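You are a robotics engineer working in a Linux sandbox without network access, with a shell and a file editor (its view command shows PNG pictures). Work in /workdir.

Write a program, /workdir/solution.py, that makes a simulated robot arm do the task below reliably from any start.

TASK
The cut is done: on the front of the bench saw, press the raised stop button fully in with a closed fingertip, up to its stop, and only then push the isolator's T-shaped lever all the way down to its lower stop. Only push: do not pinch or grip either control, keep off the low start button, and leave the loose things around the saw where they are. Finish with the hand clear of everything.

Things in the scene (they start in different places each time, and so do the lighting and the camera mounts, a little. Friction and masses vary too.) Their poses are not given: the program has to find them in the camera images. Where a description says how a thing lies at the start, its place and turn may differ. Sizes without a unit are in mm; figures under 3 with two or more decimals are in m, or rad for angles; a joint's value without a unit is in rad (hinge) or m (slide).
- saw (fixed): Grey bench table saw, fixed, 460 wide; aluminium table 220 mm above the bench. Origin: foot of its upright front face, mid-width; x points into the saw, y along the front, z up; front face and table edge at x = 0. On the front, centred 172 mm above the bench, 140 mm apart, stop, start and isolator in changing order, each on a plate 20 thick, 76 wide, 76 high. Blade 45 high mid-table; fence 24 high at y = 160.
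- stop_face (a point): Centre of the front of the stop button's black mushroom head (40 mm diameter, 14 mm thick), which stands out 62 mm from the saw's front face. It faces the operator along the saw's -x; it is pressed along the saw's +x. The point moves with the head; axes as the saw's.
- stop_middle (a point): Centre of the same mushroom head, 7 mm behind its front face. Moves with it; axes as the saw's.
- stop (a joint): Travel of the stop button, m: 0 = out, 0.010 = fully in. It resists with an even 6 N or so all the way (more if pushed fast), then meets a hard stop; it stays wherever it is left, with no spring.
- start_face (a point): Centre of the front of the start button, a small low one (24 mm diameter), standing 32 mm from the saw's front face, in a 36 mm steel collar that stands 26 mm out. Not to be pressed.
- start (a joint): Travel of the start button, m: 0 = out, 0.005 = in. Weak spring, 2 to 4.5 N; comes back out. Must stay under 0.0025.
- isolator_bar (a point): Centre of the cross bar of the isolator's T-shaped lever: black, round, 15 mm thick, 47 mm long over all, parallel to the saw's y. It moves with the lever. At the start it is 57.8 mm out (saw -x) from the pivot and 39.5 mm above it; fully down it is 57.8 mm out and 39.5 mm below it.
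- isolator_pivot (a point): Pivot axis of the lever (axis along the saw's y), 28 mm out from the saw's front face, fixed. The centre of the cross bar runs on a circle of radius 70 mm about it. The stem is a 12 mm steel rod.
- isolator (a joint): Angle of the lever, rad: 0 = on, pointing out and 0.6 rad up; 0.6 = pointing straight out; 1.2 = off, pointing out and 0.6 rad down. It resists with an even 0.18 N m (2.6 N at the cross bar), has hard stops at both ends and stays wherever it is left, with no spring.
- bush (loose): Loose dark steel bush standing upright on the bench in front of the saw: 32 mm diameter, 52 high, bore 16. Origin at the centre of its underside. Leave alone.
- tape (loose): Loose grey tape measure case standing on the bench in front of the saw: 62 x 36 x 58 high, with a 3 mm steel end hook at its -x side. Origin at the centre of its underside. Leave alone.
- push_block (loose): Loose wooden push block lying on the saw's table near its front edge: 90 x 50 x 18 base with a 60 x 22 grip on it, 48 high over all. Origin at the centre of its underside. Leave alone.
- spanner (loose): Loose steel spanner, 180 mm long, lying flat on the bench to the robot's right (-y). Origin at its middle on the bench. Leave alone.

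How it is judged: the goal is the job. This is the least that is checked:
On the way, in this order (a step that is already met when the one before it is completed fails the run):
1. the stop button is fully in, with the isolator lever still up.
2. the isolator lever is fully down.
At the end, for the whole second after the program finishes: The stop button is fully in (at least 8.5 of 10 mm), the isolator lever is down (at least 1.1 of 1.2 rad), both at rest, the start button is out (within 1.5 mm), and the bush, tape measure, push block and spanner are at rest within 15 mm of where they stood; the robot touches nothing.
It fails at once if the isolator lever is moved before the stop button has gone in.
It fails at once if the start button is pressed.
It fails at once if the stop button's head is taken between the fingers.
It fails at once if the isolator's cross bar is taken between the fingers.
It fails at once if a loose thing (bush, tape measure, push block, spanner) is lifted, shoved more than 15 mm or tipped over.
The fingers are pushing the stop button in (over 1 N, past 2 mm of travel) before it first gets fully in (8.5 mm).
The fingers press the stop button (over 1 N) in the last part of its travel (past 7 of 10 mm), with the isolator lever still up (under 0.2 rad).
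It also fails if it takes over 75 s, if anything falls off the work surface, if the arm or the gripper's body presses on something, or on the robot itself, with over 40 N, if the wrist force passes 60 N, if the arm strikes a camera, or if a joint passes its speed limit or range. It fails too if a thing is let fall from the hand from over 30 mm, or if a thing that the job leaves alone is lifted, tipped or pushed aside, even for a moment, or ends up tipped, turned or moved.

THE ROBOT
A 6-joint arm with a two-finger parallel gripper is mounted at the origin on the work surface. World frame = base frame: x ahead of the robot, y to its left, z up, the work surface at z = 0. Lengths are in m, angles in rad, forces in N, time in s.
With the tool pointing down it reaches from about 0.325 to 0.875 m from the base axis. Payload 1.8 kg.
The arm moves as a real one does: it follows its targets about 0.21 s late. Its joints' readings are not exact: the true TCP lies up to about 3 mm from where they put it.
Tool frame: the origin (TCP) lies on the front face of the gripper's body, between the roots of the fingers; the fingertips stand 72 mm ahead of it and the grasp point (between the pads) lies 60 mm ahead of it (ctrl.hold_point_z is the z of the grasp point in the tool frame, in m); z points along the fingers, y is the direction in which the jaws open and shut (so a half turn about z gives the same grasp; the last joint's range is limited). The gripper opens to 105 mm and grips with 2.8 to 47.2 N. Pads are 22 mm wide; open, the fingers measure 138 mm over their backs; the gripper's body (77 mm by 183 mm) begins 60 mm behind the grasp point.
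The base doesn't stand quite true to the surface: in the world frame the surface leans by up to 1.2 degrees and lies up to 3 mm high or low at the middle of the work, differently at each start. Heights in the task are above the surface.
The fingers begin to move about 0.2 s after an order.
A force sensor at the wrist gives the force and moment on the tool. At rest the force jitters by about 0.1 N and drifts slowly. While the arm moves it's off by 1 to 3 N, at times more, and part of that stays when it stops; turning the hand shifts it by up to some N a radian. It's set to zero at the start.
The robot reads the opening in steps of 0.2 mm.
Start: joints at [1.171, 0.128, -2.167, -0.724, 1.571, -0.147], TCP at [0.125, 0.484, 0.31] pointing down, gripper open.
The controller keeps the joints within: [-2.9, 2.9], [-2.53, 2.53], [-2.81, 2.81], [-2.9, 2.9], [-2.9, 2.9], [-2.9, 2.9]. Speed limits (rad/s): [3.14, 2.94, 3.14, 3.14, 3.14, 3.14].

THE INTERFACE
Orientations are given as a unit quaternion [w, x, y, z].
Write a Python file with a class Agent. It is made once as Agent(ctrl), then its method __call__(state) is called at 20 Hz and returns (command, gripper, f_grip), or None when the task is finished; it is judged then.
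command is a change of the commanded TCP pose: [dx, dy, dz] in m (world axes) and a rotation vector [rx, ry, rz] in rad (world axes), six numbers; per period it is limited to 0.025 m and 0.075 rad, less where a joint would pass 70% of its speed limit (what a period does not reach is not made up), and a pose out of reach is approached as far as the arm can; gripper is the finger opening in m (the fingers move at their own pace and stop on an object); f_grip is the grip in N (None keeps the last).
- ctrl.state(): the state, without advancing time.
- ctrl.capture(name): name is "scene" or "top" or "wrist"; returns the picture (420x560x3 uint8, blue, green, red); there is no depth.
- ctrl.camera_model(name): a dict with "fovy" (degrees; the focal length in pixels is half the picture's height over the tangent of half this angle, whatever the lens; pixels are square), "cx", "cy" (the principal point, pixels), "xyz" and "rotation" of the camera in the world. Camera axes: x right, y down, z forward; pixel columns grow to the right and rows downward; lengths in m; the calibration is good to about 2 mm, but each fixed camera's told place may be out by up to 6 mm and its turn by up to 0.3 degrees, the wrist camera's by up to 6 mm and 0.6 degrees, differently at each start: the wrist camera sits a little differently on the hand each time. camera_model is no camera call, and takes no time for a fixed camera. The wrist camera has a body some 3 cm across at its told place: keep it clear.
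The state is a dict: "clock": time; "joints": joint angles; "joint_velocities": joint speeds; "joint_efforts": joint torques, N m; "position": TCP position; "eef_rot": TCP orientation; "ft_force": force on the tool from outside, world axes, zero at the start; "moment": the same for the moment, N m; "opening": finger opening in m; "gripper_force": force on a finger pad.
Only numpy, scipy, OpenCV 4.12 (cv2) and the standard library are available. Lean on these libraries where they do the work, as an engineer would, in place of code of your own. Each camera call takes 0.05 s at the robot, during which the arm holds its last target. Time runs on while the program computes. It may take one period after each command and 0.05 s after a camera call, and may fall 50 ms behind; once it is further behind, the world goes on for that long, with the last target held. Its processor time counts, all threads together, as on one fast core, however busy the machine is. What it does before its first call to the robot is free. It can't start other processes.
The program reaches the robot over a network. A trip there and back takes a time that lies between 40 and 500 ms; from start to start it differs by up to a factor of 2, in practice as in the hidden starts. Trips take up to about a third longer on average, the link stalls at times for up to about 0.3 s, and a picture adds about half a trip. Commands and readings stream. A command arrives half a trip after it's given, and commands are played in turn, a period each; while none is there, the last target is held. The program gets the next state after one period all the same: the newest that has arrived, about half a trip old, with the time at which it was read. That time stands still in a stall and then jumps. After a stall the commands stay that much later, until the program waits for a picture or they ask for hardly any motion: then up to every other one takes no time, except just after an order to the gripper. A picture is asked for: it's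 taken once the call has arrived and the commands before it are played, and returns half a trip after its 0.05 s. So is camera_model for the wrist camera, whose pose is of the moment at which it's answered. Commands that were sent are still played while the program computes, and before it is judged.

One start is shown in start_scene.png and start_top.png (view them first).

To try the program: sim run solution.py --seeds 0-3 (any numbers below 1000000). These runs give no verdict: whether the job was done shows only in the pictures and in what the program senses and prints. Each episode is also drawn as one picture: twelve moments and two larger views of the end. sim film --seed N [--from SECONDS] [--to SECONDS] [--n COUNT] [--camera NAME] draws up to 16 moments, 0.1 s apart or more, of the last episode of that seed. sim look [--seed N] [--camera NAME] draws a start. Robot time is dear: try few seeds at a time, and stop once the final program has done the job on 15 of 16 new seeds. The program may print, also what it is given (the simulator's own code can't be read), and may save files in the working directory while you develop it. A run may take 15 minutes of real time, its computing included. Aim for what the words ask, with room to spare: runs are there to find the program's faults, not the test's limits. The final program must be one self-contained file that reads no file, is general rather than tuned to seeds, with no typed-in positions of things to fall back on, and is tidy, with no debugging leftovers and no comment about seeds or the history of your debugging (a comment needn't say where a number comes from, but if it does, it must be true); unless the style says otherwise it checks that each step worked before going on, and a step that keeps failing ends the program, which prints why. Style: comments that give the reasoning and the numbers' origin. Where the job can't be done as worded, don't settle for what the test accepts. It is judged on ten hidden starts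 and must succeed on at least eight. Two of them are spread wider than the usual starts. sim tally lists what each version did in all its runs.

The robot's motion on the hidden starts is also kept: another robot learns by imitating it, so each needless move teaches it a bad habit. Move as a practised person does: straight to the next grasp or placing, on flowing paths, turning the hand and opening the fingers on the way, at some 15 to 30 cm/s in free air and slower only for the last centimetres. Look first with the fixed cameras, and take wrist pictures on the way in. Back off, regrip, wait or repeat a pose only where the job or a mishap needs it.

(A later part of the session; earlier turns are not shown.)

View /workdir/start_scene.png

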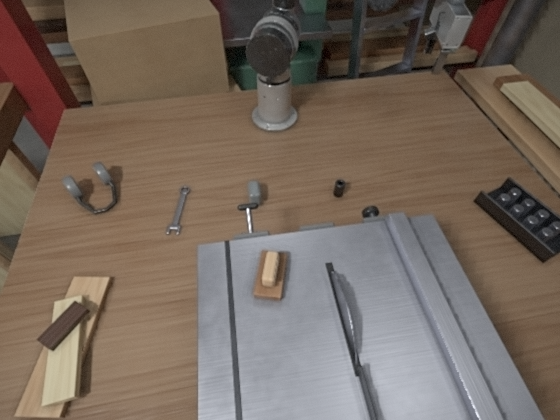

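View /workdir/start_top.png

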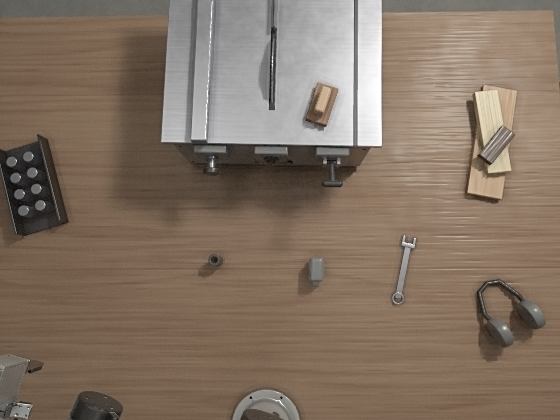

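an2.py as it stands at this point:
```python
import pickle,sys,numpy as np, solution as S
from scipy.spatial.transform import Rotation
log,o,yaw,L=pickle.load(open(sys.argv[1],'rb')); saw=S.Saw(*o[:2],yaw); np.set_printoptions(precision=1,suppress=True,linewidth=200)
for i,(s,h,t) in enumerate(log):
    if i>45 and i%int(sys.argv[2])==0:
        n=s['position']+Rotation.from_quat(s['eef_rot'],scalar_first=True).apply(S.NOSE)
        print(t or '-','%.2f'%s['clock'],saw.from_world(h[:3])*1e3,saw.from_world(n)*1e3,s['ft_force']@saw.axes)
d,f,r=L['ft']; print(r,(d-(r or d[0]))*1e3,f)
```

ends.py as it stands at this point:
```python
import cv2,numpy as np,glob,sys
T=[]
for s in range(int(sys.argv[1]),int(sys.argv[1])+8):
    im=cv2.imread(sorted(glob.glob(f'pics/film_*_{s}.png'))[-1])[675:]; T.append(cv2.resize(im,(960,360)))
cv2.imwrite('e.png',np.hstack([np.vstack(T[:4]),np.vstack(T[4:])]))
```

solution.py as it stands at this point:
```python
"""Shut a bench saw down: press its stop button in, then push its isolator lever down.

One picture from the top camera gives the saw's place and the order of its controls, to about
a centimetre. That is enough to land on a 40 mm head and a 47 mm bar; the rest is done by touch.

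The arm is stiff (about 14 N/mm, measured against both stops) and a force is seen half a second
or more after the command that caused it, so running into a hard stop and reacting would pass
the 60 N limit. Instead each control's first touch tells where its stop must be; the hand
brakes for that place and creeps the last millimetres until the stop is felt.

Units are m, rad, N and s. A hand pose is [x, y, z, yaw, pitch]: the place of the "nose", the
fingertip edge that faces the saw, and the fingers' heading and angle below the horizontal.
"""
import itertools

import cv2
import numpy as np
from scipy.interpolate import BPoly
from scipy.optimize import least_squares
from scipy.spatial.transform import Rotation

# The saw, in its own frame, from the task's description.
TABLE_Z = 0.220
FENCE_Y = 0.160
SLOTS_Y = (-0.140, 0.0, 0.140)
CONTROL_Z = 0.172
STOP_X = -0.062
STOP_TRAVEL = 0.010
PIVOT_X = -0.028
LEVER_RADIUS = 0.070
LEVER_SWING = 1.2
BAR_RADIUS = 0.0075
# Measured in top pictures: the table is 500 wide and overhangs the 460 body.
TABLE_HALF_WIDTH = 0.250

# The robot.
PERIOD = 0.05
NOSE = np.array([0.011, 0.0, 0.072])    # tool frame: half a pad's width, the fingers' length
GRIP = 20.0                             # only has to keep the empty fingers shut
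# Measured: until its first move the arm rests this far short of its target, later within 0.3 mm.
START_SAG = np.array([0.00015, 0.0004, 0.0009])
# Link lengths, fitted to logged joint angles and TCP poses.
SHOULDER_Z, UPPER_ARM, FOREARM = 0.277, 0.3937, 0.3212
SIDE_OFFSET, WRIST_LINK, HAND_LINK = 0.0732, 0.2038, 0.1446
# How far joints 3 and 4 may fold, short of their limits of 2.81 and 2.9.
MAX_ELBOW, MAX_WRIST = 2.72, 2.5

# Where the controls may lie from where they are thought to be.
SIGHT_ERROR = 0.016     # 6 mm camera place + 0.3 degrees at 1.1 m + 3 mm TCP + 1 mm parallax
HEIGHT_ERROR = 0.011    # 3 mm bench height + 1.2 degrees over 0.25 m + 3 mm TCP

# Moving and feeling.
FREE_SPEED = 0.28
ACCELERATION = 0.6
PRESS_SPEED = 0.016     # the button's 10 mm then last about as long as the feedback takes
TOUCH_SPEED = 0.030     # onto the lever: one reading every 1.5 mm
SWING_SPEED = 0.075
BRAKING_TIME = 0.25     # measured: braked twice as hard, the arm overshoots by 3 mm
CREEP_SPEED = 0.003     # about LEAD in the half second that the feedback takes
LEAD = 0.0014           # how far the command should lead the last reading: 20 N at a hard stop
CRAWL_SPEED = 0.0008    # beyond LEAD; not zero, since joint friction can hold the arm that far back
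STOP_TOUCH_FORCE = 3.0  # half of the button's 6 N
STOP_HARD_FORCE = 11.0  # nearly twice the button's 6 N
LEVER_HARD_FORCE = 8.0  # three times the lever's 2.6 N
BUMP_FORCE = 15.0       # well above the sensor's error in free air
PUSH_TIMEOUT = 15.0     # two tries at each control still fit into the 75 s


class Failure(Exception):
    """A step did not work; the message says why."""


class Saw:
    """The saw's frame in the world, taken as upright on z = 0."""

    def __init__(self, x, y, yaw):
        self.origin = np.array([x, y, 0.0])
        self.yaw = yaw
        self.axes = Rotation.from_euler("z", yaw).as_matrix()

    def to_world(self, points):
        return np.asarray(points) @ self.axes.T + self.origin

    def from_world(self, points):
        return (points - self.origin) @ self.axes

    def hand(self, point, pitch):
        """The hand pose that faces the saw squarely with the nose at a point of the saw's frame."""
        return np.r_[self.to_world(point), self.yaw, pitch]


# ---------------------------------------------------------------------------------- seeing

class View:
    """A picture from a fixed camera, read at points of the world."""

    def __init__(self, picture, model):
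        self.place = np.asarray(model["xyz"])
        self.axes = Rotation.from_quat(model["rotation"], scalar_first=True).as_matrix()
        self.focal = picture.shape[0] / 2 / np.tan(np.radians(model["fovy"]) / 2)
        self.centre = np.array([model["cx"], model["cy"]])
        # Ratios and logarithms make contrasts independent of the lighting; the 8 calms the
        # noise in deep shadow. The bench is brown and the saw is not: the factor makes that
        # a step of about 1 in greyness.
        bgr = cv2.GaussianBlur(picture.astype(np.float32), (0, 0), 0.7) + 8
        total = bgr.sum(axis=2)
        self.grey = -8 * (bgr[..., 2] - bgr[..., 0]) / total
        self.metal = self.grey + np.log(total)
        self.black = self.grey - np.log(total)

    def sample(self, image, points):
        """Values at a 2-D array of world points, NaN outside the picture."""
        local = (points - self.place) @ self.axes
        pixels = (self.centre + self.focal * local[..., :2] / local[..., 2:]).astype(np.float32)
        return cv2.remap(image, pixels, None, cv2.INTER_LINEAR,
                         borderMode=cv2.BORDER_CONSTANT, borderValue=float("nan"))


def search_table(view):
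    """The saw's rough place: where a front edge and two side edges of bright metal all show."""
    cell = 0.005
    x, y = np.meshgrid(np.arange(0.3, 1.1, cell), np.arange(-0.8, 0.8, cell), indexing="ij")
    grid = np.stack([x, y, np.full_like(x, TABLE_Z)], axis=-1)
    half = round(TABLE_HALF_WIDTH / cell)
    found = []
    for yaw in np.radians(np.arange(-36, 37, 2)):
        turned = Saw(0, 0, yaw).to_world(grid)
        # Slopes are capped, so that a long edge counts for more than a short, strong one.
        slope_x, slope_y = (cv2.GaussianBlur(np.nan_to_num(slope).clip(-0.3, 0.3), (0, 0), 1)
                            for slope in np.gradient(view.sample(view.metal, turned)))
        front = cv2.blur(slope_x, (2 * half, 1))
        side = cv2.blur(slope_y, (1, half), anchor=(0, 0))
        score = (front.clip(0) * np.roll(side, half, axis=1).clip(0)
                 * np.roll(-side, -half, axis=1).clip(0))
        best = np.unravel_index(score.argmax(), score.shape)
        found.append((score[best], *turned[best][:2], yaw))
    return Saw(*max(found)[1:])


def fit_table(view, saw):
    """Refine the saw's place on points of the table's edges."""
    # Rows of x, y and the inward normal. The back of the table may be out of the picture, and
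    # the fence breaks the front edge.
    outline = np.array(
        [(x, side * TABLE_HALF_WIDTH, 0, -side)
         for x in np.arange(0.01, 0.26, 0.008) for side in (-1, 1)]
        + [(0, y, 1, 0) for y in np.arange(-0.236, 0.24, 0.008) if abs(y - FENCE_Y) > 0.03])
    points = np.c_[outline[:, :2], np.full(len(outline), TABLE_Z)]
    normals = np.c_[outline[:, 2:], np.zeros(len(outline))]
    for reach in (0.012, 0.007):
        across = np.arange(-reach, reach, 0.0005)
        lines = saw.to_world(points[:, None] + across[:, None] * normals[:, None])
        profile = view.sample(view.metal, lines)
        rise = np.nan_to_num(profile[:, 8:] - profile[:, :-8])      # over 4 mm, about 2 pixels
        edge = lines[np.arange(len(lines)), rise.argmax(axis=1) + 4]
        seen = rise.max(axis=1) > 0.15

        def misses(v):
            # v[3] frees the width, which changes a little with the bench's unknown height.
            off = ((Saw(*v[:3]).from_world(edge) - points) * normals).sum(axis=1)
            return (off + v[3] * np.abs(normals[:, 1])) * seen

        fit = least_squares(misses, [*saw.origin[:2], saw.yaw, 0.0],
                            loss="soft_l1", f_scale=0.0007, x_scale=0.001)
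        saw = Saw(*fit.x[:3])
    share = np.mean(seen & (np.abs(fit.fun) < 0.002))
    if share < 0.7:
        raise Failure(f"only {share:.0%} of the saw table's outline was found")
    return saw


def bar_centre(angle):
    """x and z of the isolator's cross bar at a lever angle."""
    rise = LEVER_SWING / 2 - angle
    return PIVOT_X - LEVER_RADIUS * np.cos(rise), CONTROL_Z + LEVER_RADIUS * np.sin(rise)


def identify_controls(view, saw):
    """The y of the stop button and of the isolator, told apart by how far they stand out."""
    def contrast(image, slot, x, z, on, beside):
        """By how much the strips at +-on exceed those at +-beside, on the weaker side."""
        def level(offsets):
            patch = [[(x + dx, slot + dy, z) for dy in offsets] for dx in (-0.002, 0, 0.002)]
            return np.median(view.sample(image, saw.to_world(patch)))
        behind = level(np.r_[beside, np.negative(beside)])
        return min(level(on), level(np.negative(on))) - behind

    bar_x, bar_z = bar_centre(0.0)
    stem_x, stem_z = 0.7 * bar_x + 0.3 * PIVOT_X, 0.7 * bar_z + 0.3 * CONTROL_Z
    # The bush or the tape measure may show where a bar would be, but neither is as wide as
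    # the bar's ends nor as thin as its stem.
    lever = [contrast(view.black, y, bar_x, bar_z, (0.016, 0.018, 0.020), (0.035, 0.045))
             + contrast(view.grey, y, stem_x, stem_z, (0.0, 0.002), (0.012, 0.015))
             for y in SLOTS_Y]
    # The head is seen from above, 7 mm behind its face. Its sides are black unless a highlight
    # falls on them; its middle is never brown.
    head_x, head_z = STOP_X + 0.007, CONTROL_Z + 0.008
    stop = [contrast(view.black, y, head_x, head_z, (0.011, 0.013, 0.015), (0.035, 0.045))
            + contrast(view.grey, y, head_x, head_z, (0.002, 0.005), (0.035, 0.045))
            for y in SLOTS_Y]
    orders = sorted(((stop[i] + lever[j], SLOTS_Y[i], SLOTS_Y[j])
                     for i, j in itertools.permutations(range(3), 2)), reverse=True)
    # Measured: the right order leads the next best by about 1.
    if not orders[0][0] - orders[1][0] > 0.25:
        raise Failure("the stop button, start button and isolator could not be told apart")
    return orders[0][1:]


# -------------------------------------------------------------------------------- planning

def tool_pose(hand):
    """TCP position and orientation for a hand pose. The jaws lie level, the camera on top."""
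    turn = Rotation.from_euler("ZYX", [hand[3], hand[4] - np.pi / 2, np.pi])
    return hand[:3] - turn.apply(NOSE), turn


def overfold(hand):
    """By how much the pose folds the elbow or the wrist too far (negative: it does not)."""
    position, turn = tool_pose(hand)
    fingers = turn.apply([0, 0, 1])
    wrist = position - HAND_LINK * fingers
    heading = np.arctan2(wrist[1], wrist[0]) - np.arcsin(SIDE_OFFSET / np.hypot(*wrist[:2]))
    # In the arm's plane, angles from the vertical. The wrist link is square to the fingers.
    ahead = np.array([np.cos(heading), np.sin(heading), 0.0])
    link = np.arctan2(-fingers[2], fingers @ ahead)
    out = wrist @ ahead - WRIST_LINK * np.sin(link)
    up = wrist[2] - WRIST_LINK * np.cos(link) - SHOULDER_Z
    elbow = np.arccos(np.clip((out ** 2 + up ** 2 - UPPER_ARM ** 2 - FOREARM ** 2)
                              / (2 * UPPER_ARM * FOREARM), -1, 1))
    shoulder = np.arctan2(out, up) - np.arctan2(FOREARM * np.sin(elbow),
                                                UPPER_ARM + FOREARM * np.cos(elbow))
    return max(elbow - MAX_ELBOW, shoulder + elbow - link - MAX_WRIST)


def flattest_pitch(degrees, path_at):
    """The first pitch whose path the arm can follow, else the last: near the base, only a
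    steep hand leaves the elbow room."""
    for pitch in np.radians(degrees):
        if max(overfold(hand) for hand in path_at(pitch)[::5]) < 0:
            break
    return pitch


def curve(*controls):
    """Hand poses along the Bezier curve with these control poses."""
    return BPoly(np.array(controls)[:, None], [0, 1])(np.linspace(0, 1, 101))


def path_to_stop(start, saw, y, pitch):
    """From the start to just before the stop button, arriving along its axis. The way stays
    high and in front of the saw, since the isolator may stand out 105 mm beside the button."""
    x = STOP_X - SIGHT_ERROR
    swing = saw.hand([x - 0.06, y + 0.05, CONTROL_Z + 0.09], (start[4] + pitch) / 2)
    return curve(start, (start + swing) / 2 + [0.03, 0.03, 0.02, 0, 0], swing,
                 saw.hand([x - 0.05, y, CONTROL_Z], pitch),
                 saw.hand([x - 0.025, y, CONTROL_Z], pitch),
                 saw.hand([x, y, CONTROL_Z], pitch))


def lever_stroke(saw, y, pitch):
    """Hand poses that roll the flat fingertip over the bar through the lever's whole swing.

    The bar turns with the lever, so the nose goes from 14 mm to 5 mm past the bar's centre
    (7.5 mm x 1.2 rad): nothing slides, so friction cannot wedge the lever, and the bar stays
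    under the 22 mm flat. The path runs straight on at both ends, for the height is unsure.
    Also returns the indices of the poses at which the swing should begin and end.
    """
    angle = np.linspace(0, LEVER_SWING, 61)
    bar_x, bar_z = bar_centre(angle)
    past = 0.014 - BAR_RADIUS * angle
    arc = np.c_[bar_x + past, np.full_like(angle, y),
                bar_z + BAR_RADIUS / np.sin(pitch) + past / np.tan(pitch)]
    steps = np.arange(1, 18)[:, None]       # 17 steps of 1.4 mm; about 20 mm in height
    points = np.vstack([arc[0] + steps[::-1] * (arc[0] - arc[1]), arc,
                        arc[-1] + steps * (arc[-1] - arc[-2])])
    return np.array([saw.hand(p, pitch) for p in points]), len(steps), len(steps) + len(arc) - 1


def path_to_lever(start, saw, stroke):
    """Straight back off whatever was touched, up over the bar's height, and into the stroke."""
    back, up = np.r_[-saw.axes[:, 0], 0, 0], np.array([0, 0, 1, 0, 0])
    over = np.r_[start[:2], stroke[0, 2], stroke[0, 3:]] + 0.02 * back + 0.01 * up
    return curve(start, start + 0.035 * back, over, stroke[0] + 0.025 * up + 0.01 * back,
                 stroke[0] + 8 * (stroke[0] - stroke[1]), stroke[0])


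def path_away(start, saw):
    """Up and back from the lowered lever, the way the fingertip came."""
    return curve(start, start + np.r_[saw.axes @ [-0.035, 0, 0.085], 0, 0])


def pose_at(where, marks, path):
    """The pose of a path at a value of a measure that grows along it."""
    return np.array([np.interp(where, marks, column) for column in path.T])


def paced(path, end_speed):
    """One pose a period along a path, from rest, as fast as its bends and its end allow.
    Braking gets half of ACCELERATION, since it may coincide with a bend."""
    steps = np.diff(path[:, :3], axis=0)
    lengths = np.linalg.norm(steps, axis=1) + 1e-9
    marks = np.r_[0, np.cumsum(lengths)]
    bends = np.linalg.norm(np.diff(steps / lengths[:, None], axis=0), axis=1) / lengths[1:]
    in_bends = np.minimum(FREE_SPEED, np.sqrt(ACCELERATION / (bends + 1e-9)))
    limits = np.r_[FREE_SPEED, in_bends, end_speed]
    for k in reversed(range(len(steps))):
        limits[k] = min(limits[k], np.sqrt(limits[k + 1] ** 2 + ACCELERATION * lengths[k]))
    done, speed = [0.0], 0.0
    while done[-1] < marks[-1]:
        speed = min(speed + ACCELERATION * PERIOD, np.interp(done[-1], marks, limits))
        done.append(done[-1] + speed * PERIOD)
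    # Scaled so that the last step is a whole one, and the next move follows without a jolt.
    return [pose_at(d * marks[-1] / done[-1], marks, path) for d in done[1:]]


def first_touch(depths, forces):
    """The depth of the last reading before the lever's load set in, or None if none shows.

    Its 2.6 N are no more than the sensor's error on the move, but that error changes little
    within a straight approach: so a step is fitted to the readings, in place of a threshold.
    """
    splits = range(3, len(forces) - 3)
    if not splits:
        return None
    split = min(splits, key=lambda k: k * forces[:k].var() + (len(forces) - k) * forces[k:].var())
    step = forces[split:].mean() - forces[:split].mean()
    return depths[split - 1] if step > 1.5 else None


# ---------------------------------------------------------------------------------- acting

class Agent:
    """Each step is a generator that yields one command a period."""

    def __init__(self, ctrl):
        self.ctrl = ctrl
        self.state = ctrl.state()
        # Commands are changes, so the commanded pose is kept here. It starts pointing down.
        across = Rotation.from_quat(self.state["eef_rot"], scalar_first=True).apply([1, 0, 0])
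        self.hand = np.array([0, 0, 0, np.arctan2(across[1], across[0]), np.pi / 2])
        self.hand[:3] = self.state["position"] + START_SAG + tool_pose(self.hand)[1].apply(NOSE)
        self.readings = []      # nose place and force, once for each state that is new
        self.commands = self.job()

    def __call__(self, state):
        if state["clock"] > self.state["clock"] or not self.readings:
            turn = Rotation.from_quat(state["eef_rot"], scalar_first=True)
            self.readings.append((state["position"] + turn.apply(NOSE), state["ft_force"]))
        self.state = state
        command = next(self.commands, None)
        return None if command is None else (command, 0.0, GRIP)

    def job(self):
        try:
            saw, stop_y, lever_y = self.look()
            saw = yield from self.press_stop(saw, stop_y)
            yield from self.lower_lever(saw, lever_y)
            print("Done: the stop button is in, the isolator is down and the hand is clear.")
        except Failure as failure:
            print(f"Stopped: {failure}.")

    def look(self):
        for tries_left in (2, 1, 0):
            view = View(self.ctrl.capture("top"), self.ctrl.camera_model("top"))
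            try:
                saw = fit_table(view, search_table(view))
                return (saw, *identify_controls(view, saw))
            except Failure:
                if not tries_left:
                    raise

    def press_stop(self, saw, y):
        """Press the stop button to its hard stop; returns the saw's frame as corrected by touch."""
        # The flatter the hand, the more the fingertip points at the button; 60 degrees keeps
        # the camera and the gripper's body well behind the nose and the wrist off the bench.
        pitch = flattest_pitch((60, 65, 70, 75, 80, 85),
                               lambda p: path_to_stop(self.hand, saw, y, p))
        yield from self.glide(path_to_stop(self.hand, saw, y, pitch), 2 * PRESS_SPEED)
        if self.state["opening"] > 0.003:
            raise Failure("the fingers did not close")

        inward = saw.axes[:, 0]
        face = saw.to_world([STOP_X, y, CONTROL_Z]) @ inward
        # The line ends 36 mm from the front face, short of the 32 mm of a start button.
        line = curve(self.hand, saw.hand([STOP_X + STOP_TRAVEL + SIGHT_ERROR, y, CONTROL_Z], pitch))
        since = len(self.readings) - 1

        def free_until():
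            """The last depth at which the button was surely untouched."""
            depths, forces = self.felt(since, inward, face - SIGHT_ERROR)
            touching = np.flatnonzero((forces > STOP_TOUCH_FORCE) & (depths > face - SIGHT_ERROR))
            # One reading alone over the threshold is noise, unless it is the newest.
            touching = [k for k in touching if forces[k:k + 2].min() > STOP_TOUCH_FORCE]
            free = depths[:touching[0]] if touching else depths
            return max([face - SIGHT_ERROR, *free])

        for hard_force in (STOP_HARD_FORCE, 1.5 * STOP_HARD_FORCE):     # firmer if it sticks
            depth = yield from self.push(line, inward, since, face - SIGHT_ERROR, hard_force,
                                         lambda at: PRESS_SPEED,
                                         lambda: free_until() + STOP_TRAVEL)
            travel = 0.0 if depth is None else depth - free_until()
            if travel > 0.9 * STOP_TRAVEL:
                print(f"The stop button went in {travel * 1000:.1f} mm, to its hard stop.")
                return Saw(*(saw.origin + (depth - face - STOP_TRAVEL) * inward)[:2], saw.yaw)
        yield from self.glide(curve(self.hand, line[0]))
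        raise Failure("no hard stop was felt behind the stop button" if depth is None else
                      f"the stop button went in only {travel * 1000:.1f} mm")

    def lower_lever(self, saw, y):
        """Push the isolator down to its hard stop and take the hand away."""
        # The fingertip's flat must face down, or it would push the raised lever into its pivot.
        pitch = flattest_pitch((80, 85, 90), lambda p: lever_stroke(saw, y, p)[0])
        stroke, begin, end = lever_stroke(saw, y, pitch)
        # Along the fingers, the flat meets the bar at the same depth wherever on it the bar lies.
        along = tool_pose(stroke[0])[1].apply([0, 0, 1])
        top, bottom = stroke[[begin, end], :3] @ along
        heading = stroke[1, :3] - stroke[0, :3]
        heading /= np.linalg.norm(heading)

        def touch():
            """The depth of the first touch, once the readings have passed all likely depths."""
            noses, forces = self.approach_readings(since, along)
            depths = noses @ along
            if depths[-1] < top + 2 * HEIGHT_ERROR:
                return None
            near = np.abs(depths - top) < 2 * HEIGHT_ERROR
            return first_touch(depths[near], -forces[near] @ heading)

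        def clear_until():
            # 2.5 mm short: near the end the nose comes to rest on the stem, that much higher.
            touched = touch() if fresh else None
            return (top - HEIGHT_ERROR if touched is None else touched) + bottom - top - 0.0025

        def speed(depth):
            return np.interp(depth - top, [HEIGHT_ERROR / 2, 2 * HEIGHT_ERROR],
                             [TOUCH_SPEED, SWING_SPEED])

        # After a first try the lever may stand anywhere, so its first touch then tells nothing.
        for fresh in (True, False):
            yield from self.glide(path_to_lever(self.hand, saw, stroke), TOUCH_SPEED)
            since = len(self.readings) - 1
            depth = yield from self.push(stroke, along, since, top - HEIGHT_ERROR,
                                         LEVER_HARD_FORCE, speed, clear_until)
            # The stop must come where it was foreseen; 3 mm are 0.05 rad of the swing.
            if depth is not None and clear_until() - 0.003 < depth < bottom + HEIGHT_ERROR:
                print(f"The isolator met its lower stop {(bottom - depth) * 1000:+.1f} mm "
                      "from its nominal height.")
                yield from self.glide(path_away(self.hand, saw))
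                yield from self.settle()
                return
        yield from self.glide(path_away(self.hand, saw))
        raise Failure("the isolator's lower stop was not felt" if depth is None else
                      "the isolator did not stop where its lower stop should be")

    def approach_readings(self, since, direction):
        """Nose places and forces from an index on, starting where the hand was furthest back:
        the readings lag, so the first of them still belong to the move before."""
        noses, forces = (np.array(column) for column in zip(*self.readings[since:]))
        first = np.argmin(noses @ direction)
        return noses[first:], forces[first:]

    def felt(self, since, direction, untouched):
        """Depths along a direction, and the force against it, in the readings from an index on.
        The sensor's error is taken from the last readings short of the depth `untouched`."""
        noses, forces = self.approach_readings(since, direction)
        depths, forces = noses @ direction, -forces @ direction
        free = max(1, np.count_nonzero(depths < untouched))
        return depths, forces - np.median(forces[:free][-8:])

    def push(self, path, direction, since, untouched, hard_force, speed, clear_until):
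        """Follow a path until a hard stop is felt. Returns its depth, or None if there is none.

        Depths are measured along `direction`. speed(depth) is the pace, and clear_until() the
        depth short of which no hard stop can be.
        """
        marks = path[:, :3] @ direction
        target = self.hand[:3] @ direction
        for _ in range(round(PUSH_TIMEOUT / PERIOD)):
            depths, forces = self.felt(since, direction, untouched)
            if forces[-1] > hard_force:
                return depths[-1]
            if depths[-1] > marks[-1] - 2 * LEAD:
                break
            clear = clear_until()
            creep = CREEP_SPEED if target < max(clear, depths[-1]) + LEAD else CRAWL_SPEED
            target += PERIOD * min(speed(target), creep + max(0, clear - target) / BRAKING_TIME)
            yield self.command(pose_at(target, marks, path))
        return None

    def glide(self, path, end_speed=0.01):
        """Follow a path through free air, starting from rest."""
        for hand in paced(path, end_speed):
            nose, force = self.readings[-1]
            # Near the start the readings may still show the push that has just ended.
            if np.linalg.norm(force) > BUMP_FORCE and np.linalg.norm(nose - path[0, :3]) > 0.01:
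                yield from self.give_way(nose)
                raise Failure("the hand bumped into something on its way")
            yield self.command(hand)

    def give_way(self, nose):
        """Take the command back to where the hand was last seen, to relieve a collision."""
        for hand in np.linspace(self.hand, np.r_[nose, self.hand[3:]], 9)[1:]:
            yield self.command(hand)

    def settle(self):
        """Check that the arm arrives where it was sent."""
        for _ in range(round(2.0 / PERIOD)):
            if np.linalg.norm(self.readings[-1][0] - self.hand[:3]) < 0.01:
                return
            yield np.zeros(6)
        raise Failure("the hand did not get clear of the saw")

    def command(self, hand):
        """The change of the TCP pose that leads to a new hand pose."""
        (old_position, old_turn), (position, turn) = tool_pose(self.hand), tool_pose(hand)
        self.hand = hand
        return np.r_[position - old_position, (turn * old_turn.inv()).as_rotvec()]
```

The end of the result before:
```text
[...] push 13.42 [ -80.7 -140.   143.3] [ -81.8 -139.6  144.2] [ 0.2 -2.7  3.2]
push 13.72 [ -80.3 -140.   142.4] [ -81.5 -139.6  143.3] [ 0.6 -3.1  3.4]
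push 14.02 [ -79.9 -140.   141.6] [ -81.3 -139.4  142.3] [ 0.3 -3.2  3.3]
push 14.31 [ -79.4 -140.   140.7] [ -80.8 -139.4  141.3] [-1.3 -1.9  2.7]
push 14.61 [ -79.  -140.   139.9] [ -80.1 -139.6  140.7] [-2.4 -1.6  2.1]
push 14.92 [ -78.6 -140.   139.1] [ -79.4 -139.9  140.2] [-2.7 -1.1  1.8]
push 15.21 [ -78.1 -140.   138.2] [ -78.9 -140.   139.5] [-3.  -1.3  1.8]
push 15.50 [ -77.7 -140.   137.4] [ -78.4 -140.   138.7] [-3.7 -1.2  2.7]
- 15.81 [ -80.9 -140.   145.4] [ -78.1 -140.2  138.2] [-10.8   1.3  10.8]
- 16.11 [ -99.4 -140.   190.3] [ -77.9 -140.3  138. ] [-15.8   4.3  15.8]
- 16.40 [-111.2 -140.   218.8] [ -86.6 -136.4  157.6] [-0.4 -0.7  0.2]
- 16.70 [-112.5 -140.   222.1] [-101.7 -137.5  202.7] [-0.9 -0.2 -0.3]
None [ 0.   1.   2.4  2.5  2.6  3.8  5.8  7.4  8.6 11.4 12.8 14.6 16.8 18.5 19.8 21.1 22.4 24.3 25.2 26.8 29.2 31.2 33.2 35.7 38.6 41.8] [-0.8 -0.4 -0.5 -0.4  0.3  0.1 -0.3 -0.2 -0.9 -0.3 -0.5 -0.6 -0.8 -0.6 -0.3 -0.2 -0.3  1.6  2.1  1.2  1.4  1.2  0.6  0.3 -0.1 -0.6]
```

```bash
cd /workdir; python3 - <<'E'
s=open('solution.py').read()
def rep(a,b):
    global s
    assert s.count(a)==1,a
    s=s.replace(a,b)
a=s.index('    """Hand poses that roll'); b=s.index("    Also returns the indices")
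s=s[:a]+'''    """Hand poses that carry the bar on the flat of the fingertip through the whole swing.

    The raised lever is steep enough for the pads' friction to wedge it towards its pivot if the
    finger lags behind the bar's outward travel. So the finger leads: early in the swing the nose
    slides out from 14 mm to 5 mm past the bar's centre, which keeps the bar under the 22 mm flat
    and makes friction help. The path runs straight on at both ends, for the height is unsure.
'''+s[b:]
rep("past = 0.014 - BAR_RADIUS * angle","past = 0.005 + 0.009 * (1 - angle / 0.8).clip(0) ** 2")
rep("# 17 steps of 1.4 mm; about 20 mm in height","# 17 steps make about 20 mm of height")
rep("flattest_pitch((80, 85, 90),","flattest_pitch((85, 90),")
rep('''        heading = stroke[1, :3] - stroke[0, :3]
        heading /= np.linalg.norm(heading)
''','''        # Along the bar's own way the load is the lever's 2.6 N, whatever friction adds across it.
        heading = saw.axes @ [-np.sin(LEVER_SWING / 2), 0, -np.cos(LEVER_SWING / 2)]
''')
open('solution.py','w').write(s)
E
OMP_NUM_THREADS=1 python3 off.py | tail -6; cat solution.py wrap.txt > dev.py; for s in 103 101 7; do sim run dev.py --seeds $s | grep -v drawn; done;  for f in $(ls -t logs/* | head -3); do python3 an2.py $f 1 | awk '($2>7.8 && $1=="push" && NR%4==0) || NF>20'; done
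```

```text
0.47 {'Abar': 21, 'Ahead': 27, 'Atable': 47, 'Aq3': -2.82, 'Aq4': -2.13, 'Bbar': 23, 'Btable': 20, 'Bq3': -2.75, 'Bq4': -2.07, 'Shead': 47, 'Stable': 29, 'Sq3': -2.77, 'Sq4': -1.68, 'Chead': 43, 'Ctable': 22, 'Cq3': -2.78, 'Cq4': -1.71} [60. 85. 85. 80. 80. 90.]
0.5 {'Abar': 25, 'Ahead': 27, 'Atable': 47, 'Aq3': -2.75, 'Aq4': -2.11, 'Bbar': 23, 'Btable': 20, 'Bq3': -2.67, 'Bq4': -2.04, 'Shead': 47, 'Stable': 29, 'Sq3': -2.69, 'Sq4': -1.64, 'Chead': 43, 'Ctable': 22, 'Cq3': -2.69, 'Cq4': -1.67} [60. 80. 85. 80. 80. 90.]
0.53 {'Abar': 28, 'Ahead': 27, 'Atable': 47, 'Aq3': -2.72, 'Aq4': -2.22, 'Bbar': 23, 'Btable': 20, 'Bq3': -2.61, 'Bq4': -2.12, 'Shead': 50, 'Stable': 43, 'Sq3': -2.67, 'Sq4': -1.61, 'Chead': 45, 'Ctable': 37, 'Cq3': -2.67, 'Cq4': -1.64} [60. 70. 85. 80. 80. 85.]
0.58 {'Abar': 33, 'Ahead': 27, 'Atable': 47, 'Aq3': -2.71, 'Aq4': -2.27, 'Bbar': 24, 'Btable': 20, 'Bq3': -2.6, 'Bq4': -2.14, 'Shead': 54, 'Stable': 45, 'Sq3': -2.59, 'Sq4': -1.58, 'Chead': 48, 'Ctable': 47, 'Cq3': -2.58, 'Cq4': -1.6} [60. 60. 75. 80. 80. 80.]
0.65 {'Abar': 39, 'Ahead': 27, 'Atable': 47, 'Aq3': -2.68, 'Aq4': -2.2, 'Bbar': 24, 'Btable': 20, 'Bq3': -2.46, 'Bq4': -2.09, 'Shead': 54, 'Stable': 45, 'Sq3': -2.38, 'Sq4': -1.43, 'Chead': 48, 'Ctable': 47, 'Cq3': -2.38, 'Cq4': -1.45} [60. 60. 60. 80. 80. 80.]
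0.72 {'Abar': 40, 'Ahead': 27, 'Atable': 47, 'Aq3': -2.59, 'Aq4': -1.98, 'Bbar': 24, 'Btable': 20, 'Bq3': -2.24, 'Bq4': -1.89, 'Shead': 54, 'Stable': 45, 'Sq3': -2.16, 'Sq4': -1.3, 'Chead': 48, 'Ctable': 47, 'Cq3': -2.18, 'Cq4': -1.31} [60. 60. 60. 80. 80. 80.]
seed 103: ran (14.32 s, 0.12 s of it while the program computed)
  peaks (forces smoothed over 0.04 s; joint_speed as a share of its limit): {'wrist_N': 28.39, 'joint_speed': 0.28}
  printed:
      push end t=5.61 depth-clear 0.6 pitch 85
    The stop button went in 10.6 mm, to its hard stop.
      push end t=11.67 depth-clear 3.7 pitch 85
    The isolator met its lower stop -3.0 mm from its nominal height.
    Done: the stop button is in, the isolator is down and the hand is clear.
       472_12 0.12 0.14 -0.14
1 run
seed 101: ran (16.01 s, 0.11 s of it while the program computed)
  peaks (forces smoothed over 0.04 s; joint_speed as a share of its limit): {'wrist_N': 27.82, 'joint_speed': 0.41}
  printed:
      push end t=6.73 depth-clear 0.7 pitch 60
    The stop button went in 10.7 mm, to its hard stop.
      push end t=13.26 depth-clear 4.3 pitch 85
    The isolator met its lower stop -2.9 mm from its nominal height.
    Done: the stop button is in, the isolator is down and the hand is clear.
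       619_46 0.22 -0.14 0.14
1 run
seed 7: ran (14.15 s, 0.13 s of it while the program computed)
  peaks (forces smoothed over 0.04 s; joint_speed as a share of its limit): {'wrist_N': 22.57, 'joint_speed': 0.34}
  printed:
      push end t=5.91 depth-clear 0.2 pitch 75
    The stop button went in 10.2 mm, to its hard stop.
      push end t=11.37 depth-clear 3.5 pitch 85
    The isolator met its lower stop +6.5 mm from its nominal height.
    Done: the stop button is in, the isolator is down and the hand is clear.
       529_118 0.04 -0.14 0.14
1 run
push 7.96 [-58.1 140.  230.8] [-48.5 136.  241.4] [-0.7 -1.3 -0.8]
push 8.16 [-64.8 140.  224.2] [-48.4 140.4 241. ] [-0.3 -1.2 -0.1]
push 8.36 [-71.4 140.  217.6] [-56.8 140.1 232.4] [ 0.3 -1.5 -0.4]
push 8.56 [-77.1 140.  210.9] [-63.4 140.1 225.7] [ 1.9 -1.3  1.9]
push 8.76 [-83.4 140.  200.8] [-70.6 140.1 218.5] [ 1.2 -1.6  2.1]
push 8.97 [-88.6 140.  185.9] [-76.9 140.1 211. ] [ 1.5 -0.5  2. ]
push 9.16 [-89.3 140.  170.8] [-82.7 140.1 201.4] [ 2.1 -1.1  2. ]
push 9.36 [-86.6 140.  158.4] [-87.7 140.1 187. ] [ 1.4 -1.1  2.4]
push 9.56 [-84.6 140.  153. ] [-88.6 140.2 172.2] [ 2.3 -0.5  3.2]
push 9.76 [-83.6 140.  150.8] [-87.1 140.7 159.3] [ 2.5 -2.5  3.3]
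push 9.96 [-83.2 140.  149.9] [-85.5 141.2 153.6] [ 2.6 -3.8  4.2]
push 10.15 [-82.9 140.  149.4] [-84.8 141.5 151.3] [ 2.6 -3.8  4.1]
push 10.36 [-82.7 140.  148.8] [-84.4 141.2 150. ] [1.9 0.6 3.9]
push 10.54 [-82.4 140.  148.2] [-84.1 140.6 149. ] [0.4 1.9 3.5]
push 10.75 [-82.1 140.  147.6] [-83.8 139.9 148. ] [-0.5  1.8  2.8]
push 10.95 [-81.8 140.  147.1] [-83.5 139.7 147.4] [-0.4  1.7  2.8]
push 11.16 [-81.5 140.  146.5] [-83.2 139.6 146.9] [-1.2  1.8  4.3]
-0.1864430446511151 [-14.3 -11.8 -11.3 -12.1 -12.5 -11.3  -9.3  -7.3  -5.4  -3.5  -1.7   0.    1.4   2.6   4.4   5.8   7.5   9.2  10.5  12.1  13.2  16.1  17.4  19.5  22.4  25.2  28.3] [ 0.  -1.1 -0.3 -0.3  0.3 -0.3 -0.3  0.1 -0.2 -0.2 -0.3 -0.1  2.4  2.6  2.6  2.3  2.   2.4  2.1  2.2  2.5  2.5  2.5  2.4  2.   2.9  2.3]
push 8.70 [-55.9 140.  234.1] [-48.6 120.4 250. ] [ 2.  -0.2  0.7]
push 8.84 [-62.6 140.  227.5] [-48.1 133.6 245.7] [ 1.6 -0.2  0.1]
push 8.84 [-69.3 140.  220.9] [-48.1 133.6 245.7] [ 1.6 -0.2  0.1]
push 9.31 [-75.6 140.  214.3] [-54.9 139.7 234.9] [ 1.3 -0.2 -0.2]
push 9.51 [-81.4 140.  206.5] [-59.  139.9 230.9] [ 1.8 -0.2  0.1]
push 9.71 [-87.7 140.  193.7] [-65.6 140.2 224.6] [ 1.9 -0.1  0.4]
push 9.90 [-90.7 140.  178.3] [-71.8 140.4 219. ] [ 1.6 -0.6  0.8]
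push 10.10 [-89.4 140.  164.2] [-77.2 140.7 212.3] [ 3.2 -1.6  2.3]
push 10.29 [-87.4 140.  157.4] [-83.4 140.9 202.5] [ 3.2 -0.9  2.4]
push 10.48 [-83.9 140.  148.9] [-88.6 141.1 188.8] [ 1.9 -2.7  2.9]
push 10.70 [-81.4 140.  144.2] [-90.7 141.2 171.9] [-0.7 -2.7  2.2]
push 10.87 [-80.2 140.  142.3] [-89.7 141.2 161.5] [-1.1 -1.2  2.3]
push 11.11 [-79.7 140.  141.5] [-86.8 141.1 153.5] [ 0.1 -0.9  2.5]
push 11.31 [-79.3 140.  141. ] [-85.2 141.1 145. ] [ 3.8 -0.3  4.2]
push 11.49 [-78.9 140.  140.4] [-83.3 140.4 141.7] [-0.2  1.5  2.6]
push 11.68 [-78.6 140.  139.9] [-81.3 139.8 141.2] [-1.  -0.1  2. ]
push 11.91 [-78.4 140.  139.6] [-80.  139.7 141. ] [-1.8 -0.1  1.7]
push 12.11 [-78.1 140.  139.1] [-79.5 139.7 140.4] [-2.4  0.1  1.4]
push 12.31 [-77.7 140.  138.6] [-79.1 139.7 139.9] [-2.5 -0.2  0.9]
push 12.48 [-77.4 140.  138.1] [-78.6 139.7 139.5] [-2.7 -0.1  1.2]
push 12.68 [-77.1 140.  137.6] [-78.1 139.7 139. ] [-2.6 -0.1  1. ]
push 12.88 [-76.7 140.  137.1] [-77.7 139.6 138.5] [-2.9  0.2  1.2]
push 13.10 [-76.3 140.  136.5] [-77.3 139.6 137.9] [-6.4  0.5  3.9]
-0.1707876618806967 [-16.7 -15.4 -14.7 -14.4 -14.2 -13.6 -12.5 -10.7  -9.3  -8.1  -6.7  -5.1  -4.   -2.9  -1.8   0.    1.8   2.8   4.3   6.2   8.3  10.9  13.5  15.4  19. ] [0.6 0.8 0.8 0.6 0.9 1.  0.7 1.1 1.1 1.2 0.9 1.4 1.3 1.7 1.5 1.6 3.1 3.5 3.6 3.8 3.6 3.3 3.7 3.8 3.8]
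push 7.82 [ -64.9 -140.   225.8] [ -49.1 -136.8  242.8] [-1.  -0.9  0.2]
push 8.01 [ -71.6 -140.   219.2] [ -50.6 -141.3  240.9] [-0.8 -0.9  0.4]
push 8.20 [ -77.5 -140.   212.7] [ -58.4 -140.4  232.7] [-1.1 -1.2  0.2]
push 8.41 [ -83.6 -140.   203.8] [ -65.9 -140.2  224.9] [-1.1 -0.6  0.4]
push 8.60 [ -89.5 -140.   189.8] [ -72.4 -140.1  218.4] [-0.9 -0.8  0.3]
push 8.81 [ -91.4 -140.   174.6] [ -78.1 -140.3  211.8] [ 0.9 -0.3  1.3]
push 9.01 [ -89.4 -140.   161.9] [ -84.5 -140.3  201.5] [ 0.9 -0.7  2.8]
push 9.21 [ -85.3 -140.   150.6] [ -89.4 -140.4  187.3] [ 0.2 -0.7  2. ]
push 9.39 [ -82.2 -140.   144.6] [ -91.1 -140.3  173. ] [-4.6 -1.5  1.7]
push 9.61 [ -80.7 -140.   142.1] [ -89.9 -141.   159.4] [-3.   1.3  2.2]
push 9.82 [ -80.  -140.   141.1] [ -86.8 -142.8  148.4] [-2.2  0.6  2.6]
push 10.01 [ -79.6 -140.   140.6] [ -83.8 -141.1  143.4] [-2.9 -3.2  1.7]
push 10.20 [ -79.3 -140.   140. ] [ -82.1 -139.5  141.4] [-2.8 -3.7  2.2]
push 10.41 [ -78.9 -140.   139.4] [ -81.5 -138.8  140.2] [-2.  -3.6  2.1]
push 10.57 [ -78.5 -140.   138.9] [ -80.7 -139.   139.8] [-3.2 -2.   1.7]
push 10.82 [ -78.1 -140.   138.3] [ -79.6 -139.6  139.4] [-3.9 -1.6  1.3]
push 11.01 [ -77.7 -140.   137.7] [ -79.1 -139.8  139.1] [-4.1 -1.8  1.3]
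push 11.22 [ -77.4 -140.   137.2] [ -78.6 -139.9  138.6] [-4.6 -1.8  1.3]
push 11.41 [ -77.  -140.   136.7] [ -78.1 -140.   138.1] [-4.8 -1.5  1.4]
push 11.60 [ -76.8 -140.   136.3] [ -77.9 -140.1  137.7] [-9.6  0.4  6.9]
-0.1827824796254384 [-23.7 -22.3 -22.3 -22.9 -22.3 -20.5 -18.8 -17.5 -14.6 -13.1 -11.3  -9.   -7.3  -6.   -4.6  -3.3  -1.    0.    1.3   3.    4.6   6.1   8.1  10.4  12.9  15.8] [-0.1 -0.4 -0.4  0.5  0.3 -0.2 -0.1 -0.8 -0.3 -0.4 -0.5 -0.7 -0.5 -0.2 -0.1 -0.2 -0.6 -0.2  1.4  1.8  1.9  1.6  1.8  2.1  2.2  2.8]
```

```bash
cd /workdir; sed -i 's/# 2.5 mm short: near the end the nose comes to rest on the stem, that much higher./# 2 mm short: at the end the nose may rest on the stem, about that much higher./; s/bottom - top - 0.0025/bottom - top - 0.002/' solution.py; awk 'length>100' solution.py; sim run solution.py --seeds 200-207 | grep -v drawn | cut -c1-130 | sed 's/(forces.*limit)//' | grep -v printed; python3 ends.py 200
```

View /workdir/e.png

```text
seed 200: ran (13.73 s, 0.1 s of it while the program computed)
  peaks : {'wrist_N': 26.64, 'joint_speed': 0.54}
    The stop button went in 10.2 mm, to its hard stop.
    The isolator met its lower stop +1.8 mm from its nominal height.
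    Done: the stop button is in, the isolator is down and the hand is clear.
seed 201: ran (14.0 s, 0.09 s of it while the program computed)
  peaks : {'wrist_N': 23.13, 'joint_speed': 0.62}
    The stop button went in 10.9 mm, to its hard stop.
    The isolator met its lower stop -0.5 mm from its nominal height.
    Done: the stop button is in, the isolator is down and the hand is clear.
seed 202: ran (12.93 s, 0.1 s of it while the program computed)
  peaks : {'wrist_N': 56.84, 'joint_speed': 0.66}
    The stop button went in 10.6 mm, to its hard stop.
    The isolator met its lower stop -1.4 mm from its nominal height.
    Done: the stop button is in, the isolator is down and the hand is clear.
seed 203: ran (14.33 s, 0.11 s of it while the program computed)
  peaks : {'wrist_N': 31.69, 'joint_speed': 0.32}
    The stop button went in 10.6 mm, to its hard stop.
    The isolator met its lower stop +1.1 mm from its nominal height.
    Done: the stop button is in, the isolator is down and the hand is clear.
seed 204: ran (12.37 s, 0.09 s of it while the program computed)
  peaks : {'wrist_N': 18.95, 'joint_speed': 0.65}
    The stop button went in 10.2 mm, to its hard stop.
    The isolator met its lower stop +3.2 mm from its nominal height.
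    Done: the stop button is in, the isolator is down and the hand is clear.
seed 205: ran (13.27 s, 0.12 s of it while the program computed)
  peaks : {'wrist_N': 27.04, 'joint_speed': 0.57}
    The stop button went in 10.7 mm, to its hard stop.
    The isolator met its lower stop +1.3 mm from its nominal height.
    Done: the stop button is in, the isolator is down and the hand is clear.
seed 206: ran (13.87 s, 0.07 s of it while the program computed)
  peaks : {'wrist_N': 28.3, 'joint_speed': 0.44}
    The stop button went in 10.3 mm, to its hard stop.
    The isolator met its lower stop -1.7 mm from its nominal height.
    Done: the stop button is in, the isolator is down and the hand is clear.
seed 207: ran (13.56 s, 0.12 s of it while the program computed)
  peaks : {'wrist_N': 24.33, 'joint_speed': 0.64}
    The stop button went in 11.0 mm, to its hard stop.
    The isolator met its lower stop +3.6 mm from its nominal height.
    Done: the stop button is in, the isolator is down and the hand is clear.
8 run
```

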